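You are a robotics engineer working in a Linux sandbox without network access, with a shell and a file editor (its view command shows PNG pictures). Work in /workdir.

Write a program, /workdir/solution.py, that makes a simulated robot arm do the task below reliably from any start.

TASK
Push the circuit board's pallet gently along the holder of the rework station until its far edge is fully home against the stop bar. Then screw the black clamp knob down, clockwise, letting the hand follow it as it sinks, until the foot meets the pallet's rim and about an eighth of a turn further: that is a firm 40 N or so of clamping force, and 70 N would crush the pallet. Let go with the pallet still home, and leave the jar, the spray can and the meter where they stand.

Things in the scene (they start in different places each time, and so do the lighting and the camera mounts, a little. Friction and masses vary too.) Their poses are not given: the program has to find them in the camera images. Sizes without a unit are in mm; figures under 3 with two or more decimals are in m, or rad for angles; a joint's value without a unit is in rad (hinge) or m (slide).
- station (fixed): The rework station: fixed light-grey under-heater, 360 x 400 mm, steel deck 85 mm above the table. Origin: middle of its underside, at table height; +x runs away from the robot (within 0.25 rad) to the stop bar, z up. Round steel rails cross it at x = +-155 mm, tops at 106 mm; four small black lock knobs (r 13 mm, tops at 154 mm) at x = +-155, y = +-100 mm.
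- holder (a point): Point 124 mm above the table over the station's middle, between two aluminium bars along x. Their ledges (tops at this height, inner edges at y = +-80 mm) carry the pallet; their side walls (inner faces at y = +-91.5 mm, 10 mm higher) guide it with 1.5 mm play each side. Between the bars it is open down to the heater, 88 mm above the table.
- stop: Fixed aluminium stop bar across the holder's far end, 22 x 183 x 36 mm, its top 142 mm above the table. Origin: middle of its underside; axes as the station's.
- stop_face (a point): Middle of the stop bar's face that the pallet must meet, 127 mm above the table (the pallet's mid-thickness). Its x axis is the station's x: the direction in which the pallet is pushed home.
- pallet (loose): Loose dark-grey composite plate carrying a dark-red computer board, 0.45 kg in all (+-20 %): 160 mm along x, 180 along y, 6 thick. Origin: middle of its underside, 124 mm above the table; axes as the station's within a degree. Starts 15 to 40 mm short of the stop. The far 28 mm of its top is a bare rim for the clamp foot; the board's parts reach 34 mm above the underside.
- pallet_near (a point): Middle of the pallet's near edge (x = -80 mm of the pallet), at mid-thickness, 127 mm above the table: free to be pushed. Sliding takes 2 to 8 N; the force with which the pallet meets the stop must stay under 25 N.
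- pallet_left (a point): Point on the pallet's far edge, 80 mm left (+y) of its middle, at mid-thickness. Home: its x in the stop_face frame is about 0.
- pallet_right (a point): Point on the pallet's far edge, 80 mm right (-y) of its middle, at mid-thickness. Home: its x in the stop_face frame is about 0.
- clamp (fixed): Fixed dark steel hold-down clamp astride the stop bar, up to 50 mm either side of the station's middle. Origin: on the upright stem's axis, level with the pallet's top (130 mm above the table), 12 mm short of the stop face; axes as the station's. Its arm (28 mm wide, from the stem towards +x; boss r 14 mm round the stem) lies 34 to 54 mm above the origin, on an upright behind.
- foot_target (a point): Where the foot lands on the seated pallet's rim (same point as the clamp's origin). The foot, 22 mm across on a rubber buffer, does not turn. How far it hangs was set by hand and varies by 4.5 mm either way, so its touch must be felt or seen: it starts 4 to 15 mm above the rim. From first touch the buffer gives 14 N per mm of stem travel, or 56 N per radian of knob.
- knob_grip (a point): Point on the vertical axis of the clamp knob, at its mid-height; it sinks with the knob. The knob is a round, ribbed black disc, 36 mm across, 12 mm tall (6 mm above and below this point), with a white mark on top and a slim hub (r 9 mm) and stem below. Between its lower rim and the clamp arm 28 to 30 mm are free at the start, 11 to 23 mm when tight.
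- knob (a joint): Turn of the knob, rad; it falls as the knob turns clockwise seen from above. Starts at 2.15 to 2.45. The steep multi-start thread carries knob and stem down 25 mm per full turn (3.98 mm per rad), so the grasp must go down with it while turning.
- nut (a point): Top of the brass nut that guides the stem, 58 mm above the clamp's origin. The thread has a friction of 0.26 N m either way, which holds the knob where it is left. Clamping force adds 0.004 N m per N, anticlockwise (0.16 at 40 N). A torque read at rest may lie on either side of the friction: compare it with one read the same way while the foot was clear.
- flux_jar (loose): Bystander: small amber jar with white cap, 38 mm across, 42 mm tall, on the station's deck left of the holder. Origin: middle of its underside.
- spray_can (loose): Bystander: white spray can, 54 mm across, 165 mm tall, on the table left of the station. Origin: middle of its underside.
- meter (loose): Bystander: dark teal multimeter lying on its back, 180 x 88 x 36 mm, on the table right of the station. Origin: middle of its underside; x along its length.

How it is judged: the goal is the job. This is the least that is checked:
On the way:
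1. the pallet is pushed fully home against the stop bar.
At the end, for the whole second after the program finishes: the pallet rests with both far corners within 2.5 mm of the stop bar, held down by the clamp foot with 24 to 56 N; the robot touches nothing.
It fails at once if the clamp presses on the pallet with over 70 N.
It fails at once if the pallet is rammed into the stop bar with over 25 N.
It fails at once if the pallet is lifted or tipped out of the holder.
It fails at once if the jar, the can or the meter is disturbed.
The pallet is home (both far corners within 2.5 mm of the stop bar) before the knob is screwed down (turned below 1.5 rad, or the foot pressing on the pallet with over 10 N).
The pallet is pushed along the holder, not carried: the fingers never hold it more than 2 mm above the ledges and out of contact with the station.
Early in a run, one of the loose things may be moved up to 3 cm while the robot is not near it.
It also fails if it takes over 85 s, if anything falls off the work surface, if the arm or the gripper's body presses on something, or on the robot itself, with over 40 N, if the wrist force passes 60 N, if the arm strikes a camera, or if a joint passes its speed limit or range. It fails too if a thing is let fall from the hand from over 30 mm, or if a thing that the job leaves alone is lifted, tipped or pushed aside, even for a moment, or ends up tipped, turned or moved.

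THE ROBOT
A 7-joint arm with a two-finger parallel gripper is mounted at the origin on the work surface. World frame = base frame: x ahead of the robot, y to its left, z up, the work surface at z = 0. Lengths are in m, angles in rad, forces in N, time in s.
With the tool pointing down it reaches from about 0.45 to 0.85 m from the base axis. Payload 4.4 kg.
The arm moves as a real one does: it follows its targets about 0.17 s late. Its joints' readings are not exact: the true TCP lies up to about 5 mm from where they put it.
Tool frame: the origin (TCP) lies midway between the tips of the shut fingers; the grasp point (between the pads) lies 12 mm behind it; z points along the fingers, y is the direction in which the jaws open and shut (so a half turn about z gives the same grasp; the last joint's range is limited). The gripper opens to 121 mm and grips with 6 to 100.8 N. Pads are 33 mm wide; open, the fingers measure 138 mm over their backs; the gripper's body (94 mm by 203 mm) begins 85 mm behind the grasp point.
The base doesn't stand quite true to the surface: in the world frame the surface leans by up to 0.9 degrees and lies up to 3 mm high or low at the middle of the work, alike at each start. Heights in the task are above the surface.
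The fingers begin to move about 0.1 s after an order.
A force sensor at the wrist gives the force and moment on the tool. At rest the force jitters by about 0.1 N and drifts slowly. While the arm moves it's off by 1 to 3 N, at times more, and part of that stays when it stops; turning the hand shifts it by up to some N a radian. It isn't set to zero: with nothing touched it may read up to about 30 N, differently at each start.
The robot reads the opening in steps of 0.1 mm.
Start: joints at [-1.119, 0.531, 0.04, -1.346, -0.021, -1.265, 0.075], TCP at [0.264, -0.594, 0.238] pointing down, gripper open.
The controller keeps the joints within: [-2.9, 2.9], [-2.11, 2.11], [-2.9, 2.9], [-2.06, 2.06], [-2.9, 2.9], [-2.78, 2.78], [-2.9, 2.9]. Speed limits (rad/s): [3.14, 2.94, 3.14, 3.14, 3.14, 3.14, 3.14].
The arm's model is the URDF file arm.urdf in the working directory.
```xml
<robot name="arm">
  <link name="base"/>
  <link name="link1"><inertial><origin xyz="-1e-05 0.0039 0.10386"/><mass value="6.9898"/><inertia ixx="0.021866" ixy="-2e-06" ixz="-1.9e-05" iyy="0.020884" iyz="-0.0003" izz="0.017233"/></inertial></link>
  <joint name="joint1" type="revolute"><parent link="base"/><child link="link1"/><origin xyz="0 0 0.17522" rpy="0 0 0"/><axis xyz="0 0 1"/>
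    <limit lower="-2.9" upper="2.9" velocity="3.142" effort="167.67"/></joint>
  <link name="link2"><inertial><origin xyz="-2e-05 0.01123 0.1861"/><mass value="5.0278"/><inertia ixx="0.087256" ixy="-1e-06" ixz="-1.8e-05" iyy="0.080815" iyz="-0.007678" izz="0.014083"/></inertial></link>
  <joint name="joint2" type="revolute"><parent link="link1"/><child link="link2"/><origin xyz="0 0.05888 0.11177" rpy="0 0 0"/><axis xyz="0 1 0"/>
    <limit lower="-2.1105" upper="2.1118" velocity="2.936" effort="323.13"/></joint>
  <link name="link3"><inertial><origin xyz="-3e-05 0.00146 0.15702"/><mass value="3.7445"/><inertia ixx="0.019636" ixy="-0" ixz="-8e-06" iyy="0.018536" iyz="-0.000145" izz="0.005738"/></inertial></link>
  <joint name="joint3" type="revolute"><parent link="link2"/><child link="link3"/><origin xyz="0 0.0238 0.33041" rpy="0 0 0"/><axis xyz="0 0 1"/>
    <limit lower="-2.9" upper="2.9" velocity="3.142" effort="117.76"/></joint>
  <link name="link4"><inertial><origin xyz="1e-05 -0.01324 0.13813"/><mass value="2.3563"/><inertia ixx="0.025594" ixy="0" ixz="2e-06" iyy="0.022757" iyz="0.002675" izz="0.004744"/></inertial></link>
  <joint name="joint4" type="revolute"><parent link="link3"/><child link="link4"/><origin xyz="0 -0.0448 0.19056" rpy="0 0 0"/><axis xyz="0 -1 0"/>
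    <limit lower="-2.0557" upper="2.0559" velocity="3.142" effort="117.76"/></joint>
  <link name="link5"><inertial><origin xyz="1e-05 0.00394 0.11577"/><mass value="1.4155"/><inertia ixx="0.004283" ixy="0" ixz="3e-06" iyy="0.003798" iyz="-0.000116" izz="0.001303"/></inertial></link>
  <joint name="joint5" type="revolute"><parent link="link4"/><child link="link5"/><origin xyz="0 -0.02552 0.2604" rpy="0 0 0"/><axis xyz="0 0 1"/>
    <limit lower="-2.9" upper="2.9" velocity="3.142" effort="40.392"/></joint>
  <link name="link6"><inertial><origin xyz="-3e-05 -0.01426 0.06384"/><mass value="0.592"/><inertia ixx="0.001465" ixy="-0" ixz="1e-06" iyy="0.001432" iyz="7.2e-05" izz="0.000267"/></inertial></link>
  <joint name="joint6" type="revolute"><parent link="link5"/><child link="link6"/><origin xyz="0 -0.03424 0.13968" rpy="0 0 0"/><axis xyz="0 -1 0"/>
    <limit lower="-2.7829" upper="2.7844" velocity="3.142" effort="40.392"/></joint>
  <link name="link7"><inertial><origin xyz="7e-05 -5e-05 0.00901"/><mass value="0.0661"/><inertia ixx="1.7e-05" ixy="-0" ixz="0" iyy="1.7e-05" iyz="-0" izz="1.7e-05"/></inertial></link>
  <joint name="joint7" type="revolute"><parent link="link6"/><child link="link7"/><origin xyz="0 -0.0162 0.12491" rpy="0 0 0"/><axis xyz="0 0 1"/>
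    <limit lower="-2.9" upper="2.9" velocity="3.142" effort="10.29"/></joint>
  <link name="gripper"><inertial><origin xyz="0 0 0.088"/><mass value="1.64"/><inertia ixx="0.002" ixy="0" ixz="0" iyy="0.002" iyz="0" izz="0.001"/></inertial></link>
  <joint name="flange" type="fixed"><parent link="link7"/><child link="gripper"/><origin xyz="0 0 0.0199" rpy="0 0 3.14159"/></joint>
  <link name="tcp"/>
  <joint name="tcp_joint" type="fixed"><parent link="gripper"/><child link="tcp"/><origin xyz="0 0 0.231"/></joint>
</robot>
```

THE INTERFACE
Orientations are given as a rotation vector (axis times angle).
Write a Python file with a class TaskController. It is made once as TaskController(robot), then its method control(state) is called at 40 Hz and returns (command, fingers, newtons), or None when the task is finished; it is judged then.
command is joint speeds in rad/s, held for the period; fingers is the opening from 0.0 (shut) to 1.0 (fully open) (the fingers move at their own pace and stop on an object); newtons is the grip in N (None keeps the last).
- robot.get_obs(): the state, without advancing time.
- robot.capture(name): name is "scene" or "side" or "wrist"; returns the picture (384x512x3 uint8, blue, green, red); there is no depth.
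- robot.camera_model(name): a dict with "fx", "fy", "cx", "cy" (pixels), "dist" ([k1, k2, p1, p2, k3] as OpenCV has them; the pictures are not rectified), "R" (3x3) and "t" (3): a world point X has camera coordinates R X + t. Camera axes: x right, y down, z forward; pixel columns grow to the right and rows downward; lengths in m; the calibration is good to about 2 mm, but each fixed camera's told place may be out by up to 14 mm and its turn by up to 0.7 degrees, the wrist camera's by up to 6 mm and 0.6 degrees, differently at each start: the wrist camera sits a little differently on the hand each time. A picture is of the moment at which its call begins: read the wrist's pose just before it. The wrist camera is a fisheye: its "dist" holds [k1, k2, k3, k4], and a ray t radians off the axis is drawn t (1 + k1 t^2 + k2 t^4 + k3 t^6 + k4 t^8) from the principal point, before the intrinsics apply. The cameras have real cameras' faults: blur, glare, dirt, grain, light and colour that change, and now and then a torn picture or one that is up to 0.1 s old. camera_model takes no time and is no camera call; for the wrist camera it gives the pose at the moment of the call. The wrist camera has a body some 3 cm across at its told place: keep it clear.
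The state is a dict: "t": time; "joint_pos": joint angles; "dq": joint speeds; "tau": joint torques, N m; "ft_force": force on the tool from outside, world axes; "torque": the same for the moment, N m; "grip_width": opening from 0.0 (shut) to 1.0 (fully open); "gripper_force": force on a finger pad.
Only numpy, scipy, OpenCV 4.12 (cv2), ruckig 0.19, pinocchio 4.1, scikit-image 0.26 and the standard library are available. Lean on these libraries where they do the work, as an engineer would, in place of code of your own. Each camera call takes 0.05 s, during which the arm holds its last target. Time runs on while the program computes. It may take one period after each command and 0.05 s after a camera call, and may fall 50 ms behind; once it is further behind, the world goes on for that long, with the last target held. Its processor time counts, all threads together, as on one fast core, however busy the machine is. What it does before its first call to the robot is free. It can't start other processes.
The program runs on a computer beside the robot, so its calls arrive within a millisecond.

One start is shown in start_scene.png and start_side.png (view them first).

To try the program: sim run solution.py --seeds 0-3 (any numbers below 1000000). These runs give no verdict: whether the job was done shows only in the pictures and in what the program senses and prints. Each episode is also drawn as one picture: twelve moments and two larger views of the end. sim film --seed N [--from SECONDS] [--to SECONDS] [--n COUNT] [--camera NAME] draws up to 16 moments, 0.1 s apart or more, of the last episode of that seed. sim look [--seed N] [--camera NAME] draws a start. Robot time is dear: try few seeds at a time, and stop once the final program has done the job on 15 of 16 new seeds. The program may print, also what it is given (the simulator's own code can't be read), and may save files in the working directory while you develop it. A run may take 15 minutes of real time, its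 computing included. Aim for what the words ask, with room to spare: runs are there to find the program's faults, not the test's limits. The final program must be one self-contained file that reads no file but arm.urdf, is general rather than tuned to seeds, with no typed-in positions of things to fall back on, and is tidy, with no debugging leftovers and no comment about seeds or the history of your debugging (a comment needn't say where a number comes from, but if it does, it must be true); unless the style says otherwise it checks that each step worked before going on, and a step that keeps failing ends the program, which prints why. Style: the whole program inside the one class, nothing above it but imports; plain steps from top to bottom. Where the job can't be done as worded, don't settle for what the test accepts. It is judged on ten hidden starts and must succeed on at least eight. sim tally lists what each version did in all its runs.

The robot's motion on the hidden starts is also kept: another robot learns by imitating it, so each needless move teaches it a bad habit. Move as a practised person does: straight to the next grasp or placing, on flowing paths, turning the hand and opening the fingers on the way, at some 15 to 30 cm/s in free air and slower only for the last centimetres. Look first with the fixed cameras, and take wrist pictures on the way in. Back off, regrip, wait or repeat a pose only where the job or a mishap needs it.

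View /workdir/start_scene.png

View /workdir/start_side.png

```bash
cd /workdir; ls -la; sim --help; sim run --help; sim look --help; sim film --help; nproc; python -V; python -c "import matplotlib"
```

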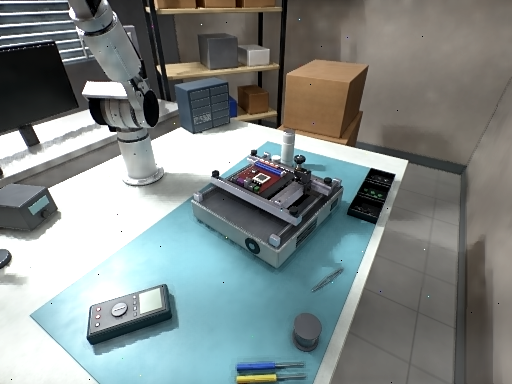

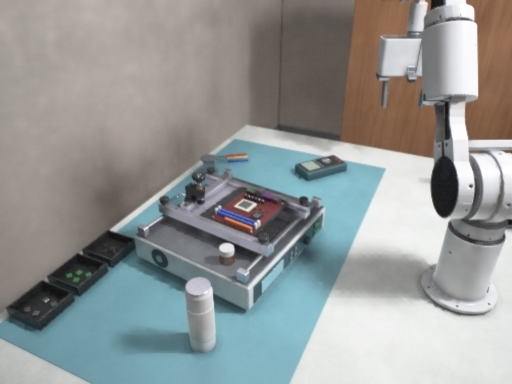

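```text
total 464
drwxr-xr-x  3 agent agent   4096 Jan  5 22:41 .
drwxr-xr-x 23 root  root    4096 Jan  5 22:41 ..
-rw-r--r--  1 agent agent   3484 Jan  1  1970 arm.urdf
drwxr-xr-x  2 agent agent   4096 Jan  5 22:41 pics
-rw-r--r--  1 agent agent 231935 Jan  1  1970 start_scene.png
-rw-r--r--  1 agent agent 222453 Jan  1  1970 start_side.png
usage: sim [-h] {run,look,film,tally} ...

positional arguments:
  {run,look,film,tally}

options:
  -h, --help            show this help message and exit
usage: sim run [-h] [--seeds SEEDS] [--film] program

positional arguments:
  program

options:
  -h, --help     show this help message and exit
  --seeds SEEDS
  --film
usage: sim look [-h] [--seed SEED] [--camera CAMERA]

options:
  -h, --help       show this help message and exit
  --seed SEED
  --camera CAMERA
usage: sim film [-h] [--seed SEED] [--from START] [--to STOP] [--n N]
                [--camera CAMERA]

options:
  -h, --help       show this help message and exit
  --seed SEED
  --from START
  --to STOP
  --n N
  --camera CAMERA
4
Python 3.13.15
Traceback (most recent call last):
  File "<string>", line 1, in <module>
    import matplotlib
ModuleNotFoundError: No module named 'matplotlib'
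```

```bash
cd /workdir; ls -la . pics; sim tally; for s in 0 1 2; do sim look --seed $s; done; sim look --seed 0 --camera wrist; ls pics
```

```text
.:
total 464
drwxr-xr-x  3 agent agent   4096 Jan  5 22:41 .
drwxr-xr-x 23 root  root    4096 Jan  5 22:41 ..
-rw-r--r--  1 agent agent   3484 Jan  1  1970 arm.urdf
drwxr-xr-x  2 agent agent   4096 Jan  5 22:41 pics
-rw-r--r--  1 agent agent 231935 Jan  1  1970 start_scene.png
-rw-r--r--  1 agent agent 222453 Jan  1  1970 start_side.png

pics:
total 8
drwxr-xr-x 2 agent agent 4096 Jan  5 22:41 .
drwxr-xr-x 3 agent agent 4096 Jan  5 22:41 ..
no runs yet
picture: /workdir/pics/look_1.png
picture: /workdir/pics/look_2.png
picture: /workdir/pics/look_3.png
picture: /workdir/pics/look_4.png
look_1.png
look_2.png
look_3.png
look_4.png
```

View /workdir/pics/look_1.png

View /workdir/pics/look_2.png

View /workdir/pics/look_4.png

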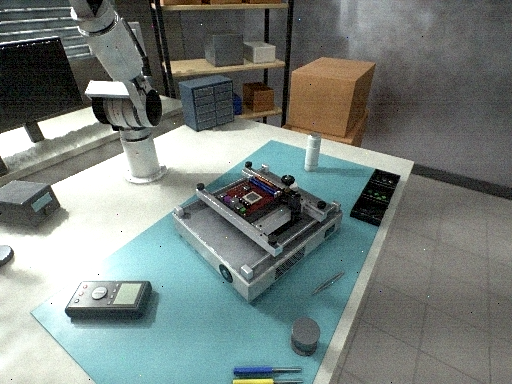

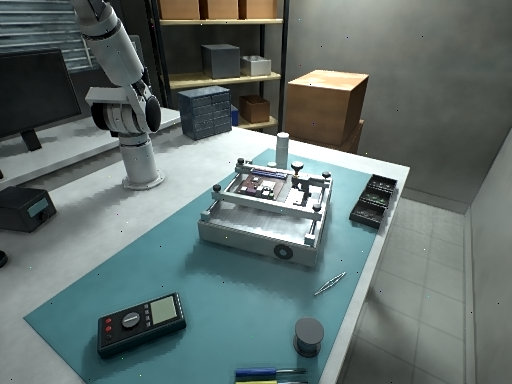

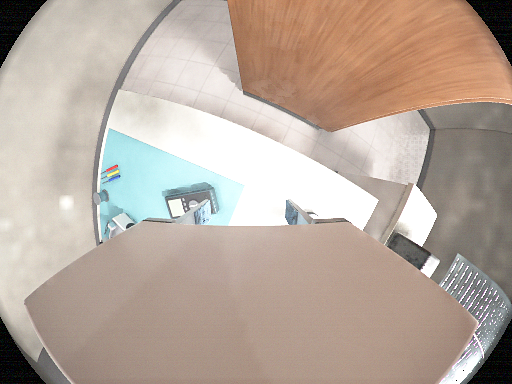

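```bash
cd /workdir; mkdir -p data dev; cat > dev/probe0.py <<'E'
import numpy as np, pickle, time, os
class TaskController:
    def __init__(s, robot):
        s.r=robot
    def control(s, st):
        d={'st':st}
        for n in ('scene','side','wrist'):
            d[n]=(s.r.camera_model(n),[s.r.capture(n) for _ in range(3 if n!='wrist' else 1)])
        k=len([f for f in os.listdir('/workdir/data') if f.startswith('p0_')])
        pickle.dump(d,open(f'/workdir/data/p0_{time.time_ns()}.pkl','wb'))
        print(st); print({n:d[n][0] for n in ('scene','side','wrist')})
        return None
E
time sim run dev/probe0.py --seeds 0; ls data pics
```

```text
seed 0: ran (1.65 s)
  peaks (forces smoothed over 0.04 s; joint_speed as a share of its limit): {'wrist_N': 0.02, 'joint_speed': 0.0}
  printed:
    {'t': 0.0, 'joint_pos': array([-1.1187013 ,  0.53188405,  0.04038409, -1.34647778, -0.02126697,
           -1.26501681,  0.07541415]), 'dq': array([-0.00081484, -0.00038292, -0.00064178,  0.00012848,  0.00034655,
            0.00122324,  0.00028597]), 'tau': array([-2.52079930e-01, -4.66449337e+01, -2.25593304e+00,  1.66222798e+01,
           -1.06062036e+00, -6.68812142e-02,  3.96973799e-02]), 'ft_force': array([  8.89667271,  17.26974128, -28.93768158]), 'torque': array([ 0.54258676, -0.0329466 ,  0.14592796]), 'gripper_force': 0.0, 'grip_width': 1.0000330250990752}
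    {'scene': {'fx': 278.93333333333334, 'fy': 278.93333333333334, 'cx': 255.76666666666668, 'cy': 191.76666666666668, 'dist': array([0., 0., 0., 0., 0.]), 'R': array([[ 0.84173063,  0.53986959,  0.0055113 ],
           [ 0.31815532, -0.48774871, -0.81294427],
           [-0.43619576,  0.68603354, -0.58231541]]), 't': array([-0.46997358, -0.06431534,  1.20599941])}, 'side': {'fx': 428.408, 'fy': 428.408, 'cx': 255.5, 'cy': 191.5, 'dist': array([0., 0., 0., 0., 0.]), 'R': array([[-0.89095123, -0.45386152,  0.01468423],
           [-0.23485444,  0.43287169, -0.87032493],
           [ 0.38865061, -0.77886573, -0.49225896]]), 't': array([0.50264411, 0.25268305, 1.04206277])}, 'wrist': {'fx': 138.37333333333333, 'fy': 138.37333333333333, 'cx': 255.5, 'cy': 191.5, 'dist': array([ 0.1158, -0.0274,  0.    ,  0.    ]), 'R': array([[-9.14189753e-01, -4.05286257e-01, -3.81126117e-04],
           [-3.95560589e-01,  8.92046343e-01,  2.18598129e-01],
           [-8.82548356e-02,  1.99990928e-01, -9.75814897e-01]]), 't': array([-0.01454959,  0.60540842,  0.59518506])}}
1 run
data:
p0_1799215635294393625.pkl

pics:
look_1.png
look_2.png
look_3.png
look_4.png

real	0m3.313s
user	0m0.027s
sys	0m0.013s
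```

```bash
cd /workdir; sed -i '/print(st)/d' dev/probe0.py; sim run dev/probe0.py --seeds 1-11 | grep -c ran; i=0; for f in $(ls data/p0_*|sort); do mv $f data/fix_$i.pkl; i=$((i+1)); done; ls data
cat > dev/v0.py <<'E'
import pickle,numpy as np,cv2,pinocchio as pin
np.set_printoptions(precision=4,suppress=True)
m=pin.buildModelFromUrdf('arm.urdf');D=m.createData()
T={'scene':[], 'side':[]}
for i in range(12):
    d=pickle.load(open(f'data/fix_{i}.pkl','rb'))
    pin.framesForwardKinematics(m,D,d['st']['joint_pos']);M=D.oMf[m.getFrameId('tcp')]
    c=d['wrist'][0];C=-c['R'].T@c['t']
    if i<2: print(M); print(M.rotation.T@c['R'].T)
    print(M.rotation.T@(C-M.translation),[(-d[n][0]['R'].T@d[n][0]['t'],d[n][0]['fx']) for n in T])
    for n in T:
        c=d[n][0];p=c['R']@np.array([.62,0,.1])+c['t'];u=int(c['fx']*p[0]/p[2]+c['cx']);v=int(c['fy']*p[1]/p[2]+c['cy'])
        w,h=(110,80) if n=='scene' else (138,100)
        T[n].append(cv2.resize(d[n][1][0][v-h:v+h,u-w:u+w],(550,400),interpolation=cv2.INTER_CUBIC))
for n in T: cv2.imwrite(f'pics/m_{n}.png',np.vstack([np.hstack(T[n][k:k+3]) for k in range(0,12,3)]))
E
python dev/v0.py
```

View /workdir/pics/m_scene.png

View /workdir/pics/m_side.png

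```text
11
fix_0.pkl
fix_1.pkl
fix_10.pkl
fix_11.pkl
fix_2.pkl
fix_3.pkl
fix_4.pkl
fix_5.pkl
fix_6.pkl
fix_7.pkl
fix_8.pkl
fix_9.pkl
  R =
    0.405864    -0.913933 -0.000464565
   -0.913932    -0.405864   0.00129779
 -0.00137464 -0.000102143    -0.999999
  p =  0.263681 -0.593716  0.237771

[[-0.0006 -0.9761 -0.2173]
 [ 1.     -0.0006 -0.0004]
 [ 0.0003 -0.2173  0.9761]]
[ 0.0709  0.0152 -0.2108] [(array([ 0.9421, -0.605 ,  0.6526]), 278.93333333333334), (array([0.1022, 0.9304, 0.7255]), 428.408)]
  R =
    0.405891    -0.913921 -0.000463191
   -0.913921    -0.405891   0.00127402
 -0.00135236 -9.37938e-05    -0.999999
  p =  0.263692 -0.593723  0.237766

[[-0.0007 -0.9761 -0.2173]
 [ 1.     -0.0006 -0.0004]
 [ 0.0003 -0.2173  0.9761]]
[ 0.0709  0.0152 -0.2108] [(array([ 0.959 , -0.5924,  0.6305]), 278.93333333333334), (array([0.1002, 0.9528, 0.764 ]), 428.408)]
[ 0.0709  0.0152 -0.2108] [(array([ 0.9487, -0.6241,  0.6066]), 278.93333333333334), (array([0.1019, 0.9439, 0.7409]), 428.408)]
[ 0.0709  0.0152 -0.2108] [(array([ 0.9575, -0.5834,  0.6388]), 278.93333333333334), (array([0.117 , 0.914 , 0.7558]), 428.408)]
[ 0.0709  0.0152 -0.2108] [(array([ 0.9608, -0.6061,  0.6324]), 278.93333333333334), (array([0.0815, 0.9619, 0.7298]), 428.408)]
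[ 0.0709  0.0152 -0.2108] [(array([ 0.9524, -0.6122,  0.6352]), 278.93333333333334), (array([0.0804, 0.9398, 0.7506]), 428.408)]
[ 0.0709  0.0152 -0.2108] [(array([ 0.9457, -0.6041,  0.644 ]), 278.93333333333334), (array([0.0989, 0.9385, 0.745 ]), 428.408)]
[ 0.0709  0.0152 -0.2108] [(array([ 0.9345, -0.6156,  0.6085]), 278.93333333333334), (array([0.0816, 0.9306, 0.7507]), 428.408)]
[ 0.0709  0.0152 -0.2108] [(array([ 0.9803, -0.6011,  0.6081]), 278.93333333333334), (array([0.1143, 0.9277, 0.7698]), 428.408)]
[ 0.0709  0.0152 -0.2108] [(array([ 0.945 , -0.5937,  0.6215]), 278.93333333333334), (array([0.1137, 0.9495, 0.7456]), 428.408)]
[ 0.0709  0.0152 -0.2108] [(array([ 0.9453, -0.5929,  0.6346]), 278.93333333333334), (array([0.1183, 0.9562, 0.7699]), 428.408)]
[ 0.0709  0.0152 -0.2108] [(array([ 0.9355, -0.5865,  0.6314]), 278.93333333333334), (array([0.1114, 0.9276, 0.7768]), 428.408)]
```

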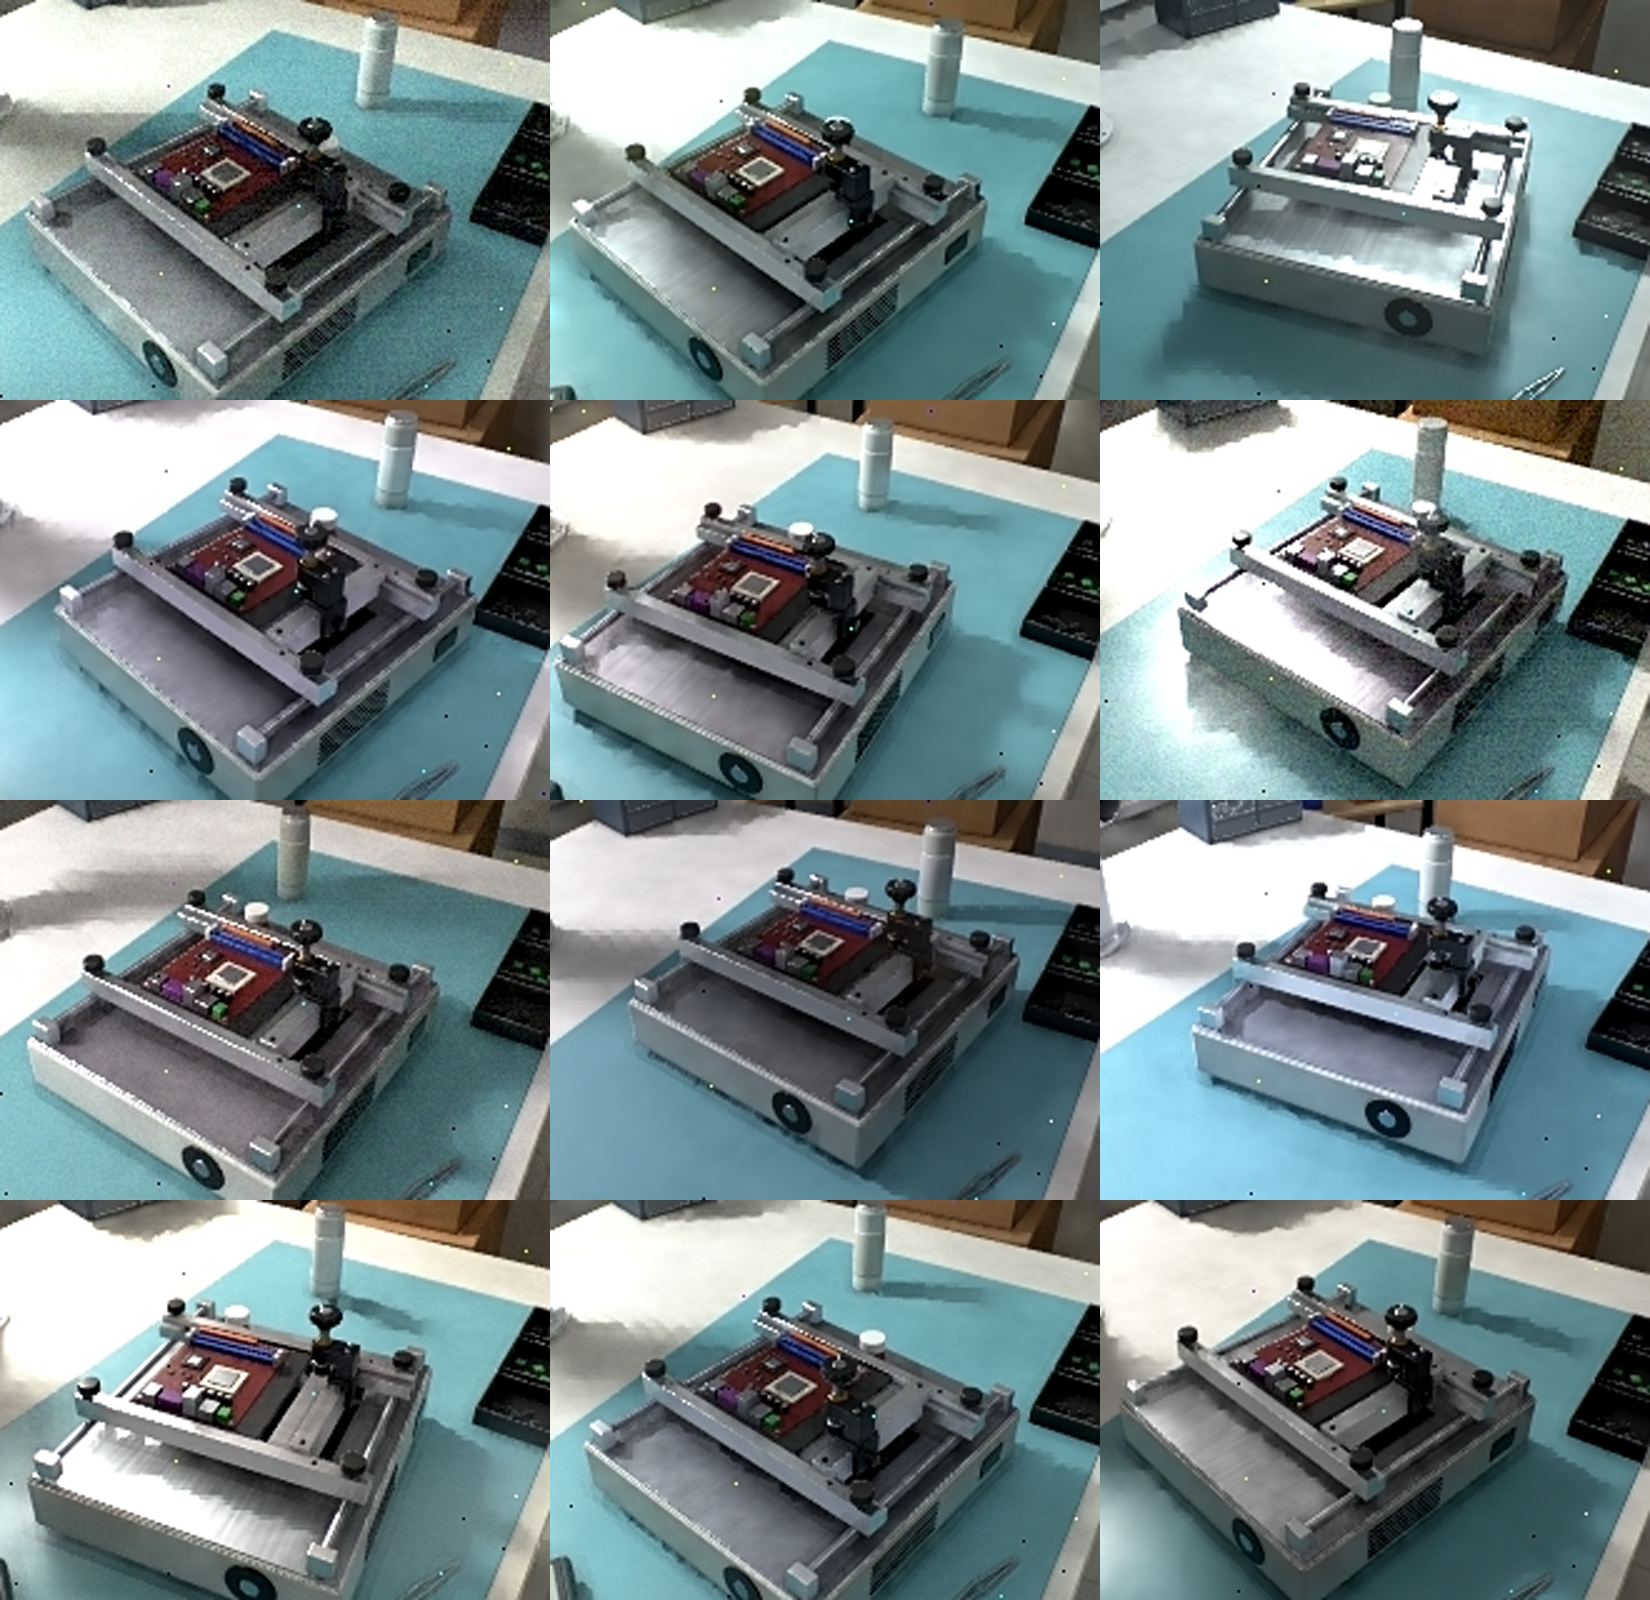

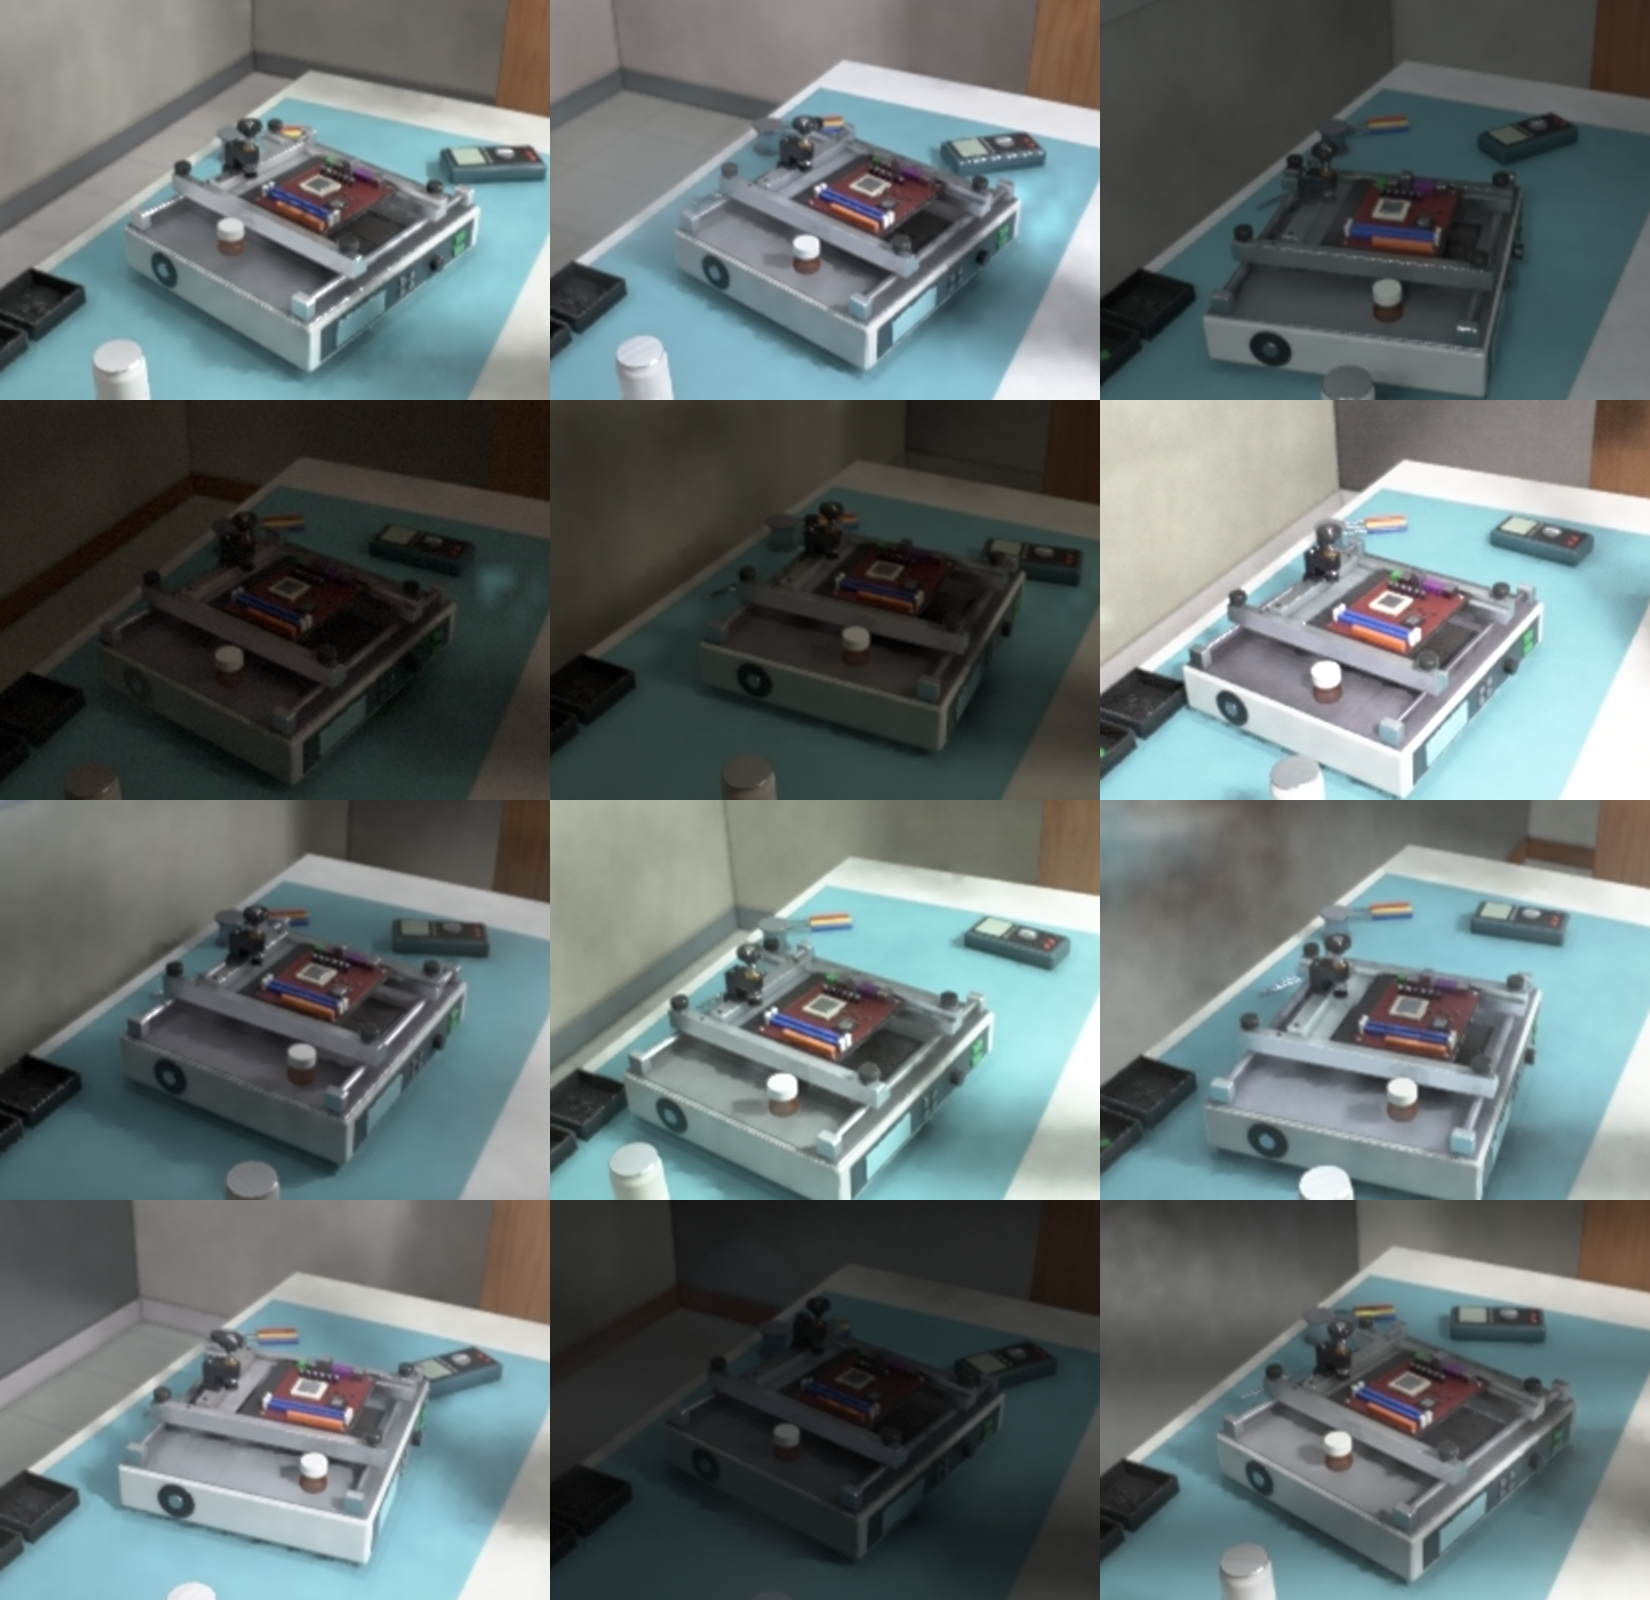

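```bash
cd /workdir; cat > dev/lib.py <<'E'
import pickle,numpy as np,cv2
np.set_printoptions(precision=4,suppress=True,linewidth=160)
def proj(c,P):
    p=P@c['R'].T+c['t']
    if len(c['dist'])==4:
        r=np.hypot(p[...,0],p[...,1])+1e-12;t=np.arctan2(r,p[...,2]);k=c['dist'];s=t*(1+k[0]*t**2+k[1]*t**4)/r
    else: s=1/p[...,2]
    return np.stack([c['fx']*p[...,0]*s+c['cx'],c['fy']*p[...,1]*s+c['cy']],-1)
def Rz(a): return np.array([[np.cos(a),-np.sin(a),0],[np.sin(a),np.cos(a),0],[0,0,1]])
def load(f): return pickle.load(open(f'/workdir/data/{f}.pkl','rb'))
E
cat > dev/c0.py <<'E'
from lib import *
import time
from scipy.optimize import minimize
from scipy.ndimage import map_coordinates as mc
segs=[]
for s in(-1,1):
    segs+=[((-180,s*200,85),(180,s*200,85)),((s*180,-200,85),(s*180,200,85)),((-140,s*108,134),(140,s*108,134)),((-140,s*91.5,134),(140,s*91.5,134))]
def pts(segs):
    P=[];T=[]
    for a,b in segs:
        a=np.array(a)/1e3;b=np.array(b)/1e3;L=np.linalg.norm(b-a);n=max(2,int(L/.025))
        for u in (np.arange(n)+.5)/n:P.append(a+(b-a)*u);T.append((b-a)/L)
    return np.array(P),np.array(T)
def field(im,s):
    f=np.log(cv2.GaussianBlur(im.astype(np.float32),(0,0),.8)+8)
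    gx=cv2.Sobel(f,-1,1,0)/8;gy=cv2.Sobel(f,-1,0,1)/8
    a=(gx*gx-gy*gy).sum(2);b=(2*gx*gy).sum(2);e=(gx*gx+gy*gy).sum(2)+.05**2
    return cv2.GaussianBlur(np.dstack([a/e,b/e]),(0,0),s)
def score(c,F,P,T,xy,yaw):
    W=(P@Rz(yaw).T)[None]+np.c_[xy,np.zeros(len(xy))][:,None];u=proj(c,W);d=proj(c,W+.002*T@Rz(yaw).T)-u
    d/=np.linalg.norm(d,axis=-1,keepdims=True);f=cv2.remap(F,u.astype(np.float32),None,cv2.INTER_LINEAR)
    return -(f[...,0]*(d[...,0]**2-d[...,1]**2)+f[...,1]*2*d[...,0]*d[...,1]).mean(1)
res={};tiles=[]
for i in range(12):
    d=load(f'fix_{i}')
    for n in('scene','side'):
        c,ims=d[n];im=np.median(ims,0);s=1 if n=='side' else -1
        P,T=pts(segs+[((-180,s*200,10),(180,s*200,10)),((-s*180,-200,10),(-s*180,200,10))])
        best=(0,.65,0,0)
        for sg,r,st,ys in((2,.2,.012,np.arange(-.28,.29,.04)),(1,.016,.002,np.arange(-.04,.041,.008))):
            F=field(im,sg);g=np.arange(-r,r+1e-6,st);xy=np.stack(np.meshgrid(g,g),-1).reshape(-1,2)+best[1:3]
            best=max((S.max(),*xy[S.argmax()],y) for y in ys+best[3] for S in[score(c,F,P,T,xy,y)])
        print(i,n,np.array(best));res[i,n]=best[1:]
pickle.dump(res,open('../data/c0.pkl','wb'))
cv2.imwrite('../pics/w.png',np.vstack([np.hstack([cv2.resize(load(f'fix_{i}')['wrist'][1][0][180:250,150:350],None,fx=4,fy=4,interpolation=cv2.INTER_CUBIC) for i in(k,k+1)]) for k in range(0,10,2)]))
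E
cd dev; python c0.py
```

View /workdir/pics/w.png

```text
0 scene [ 0.5643  0.58   -0.024  -0.248 ]
0 side [ 0.4796  0.592  -0.012  -0.248 ]
1 scene [ 0.5954  0.56   -0.026  -0.192 ]
1 side [ 0.4685  0.592  -0.01   -0.192 ]
2 scene [0.5836 0.596  0.062  0.248 ]
2 side [0.5302 0.574  0.07   0.216 ]
3 scene [ 0.5816  0.594   0.014  -0.208 ]
3 side [ 0.4911  0.612   0.008  -0.2   ]
4 scene [ 0.5417  0.556  -0.048   0.056 ]
4 side [ 0.6029  0.566  -0.058   0.016 ]
5 scene [ 0.5504  0.598   0.048  -0.104 ]
5 side [ 0.5163  0.608   0.048  -0.104 ]
6 scene [ 0.5972  0.582  -0.016  -0.048 ]
6 side [ 0.4849  0.596  -0.03   -0.072 ]
7 scene [ 0.5972  0.584   0.078  -0.152 ]
7 side [ 0.5216  0.604   0.072  -0.12  ]
8 scene [0.5539 0.592  0.06   0.16  ]
8 side [0.5108 0.57   0.056  0.144 ]
9 scene [ 0.5975  0.598  -0.024   0.136 ]
9 side [0.4867 0.612  0.014  0.176 ]
10 scene [ 0.606  0.61  -0.03  -0.176]
10 side [ 0.4966  0.612  -0.028  -0.176 ]
11 scene [ 0.5239  0.56   -0.014  -0.24  ]
11 side [ 0.473  0.586 -0.01  -0.224]
```

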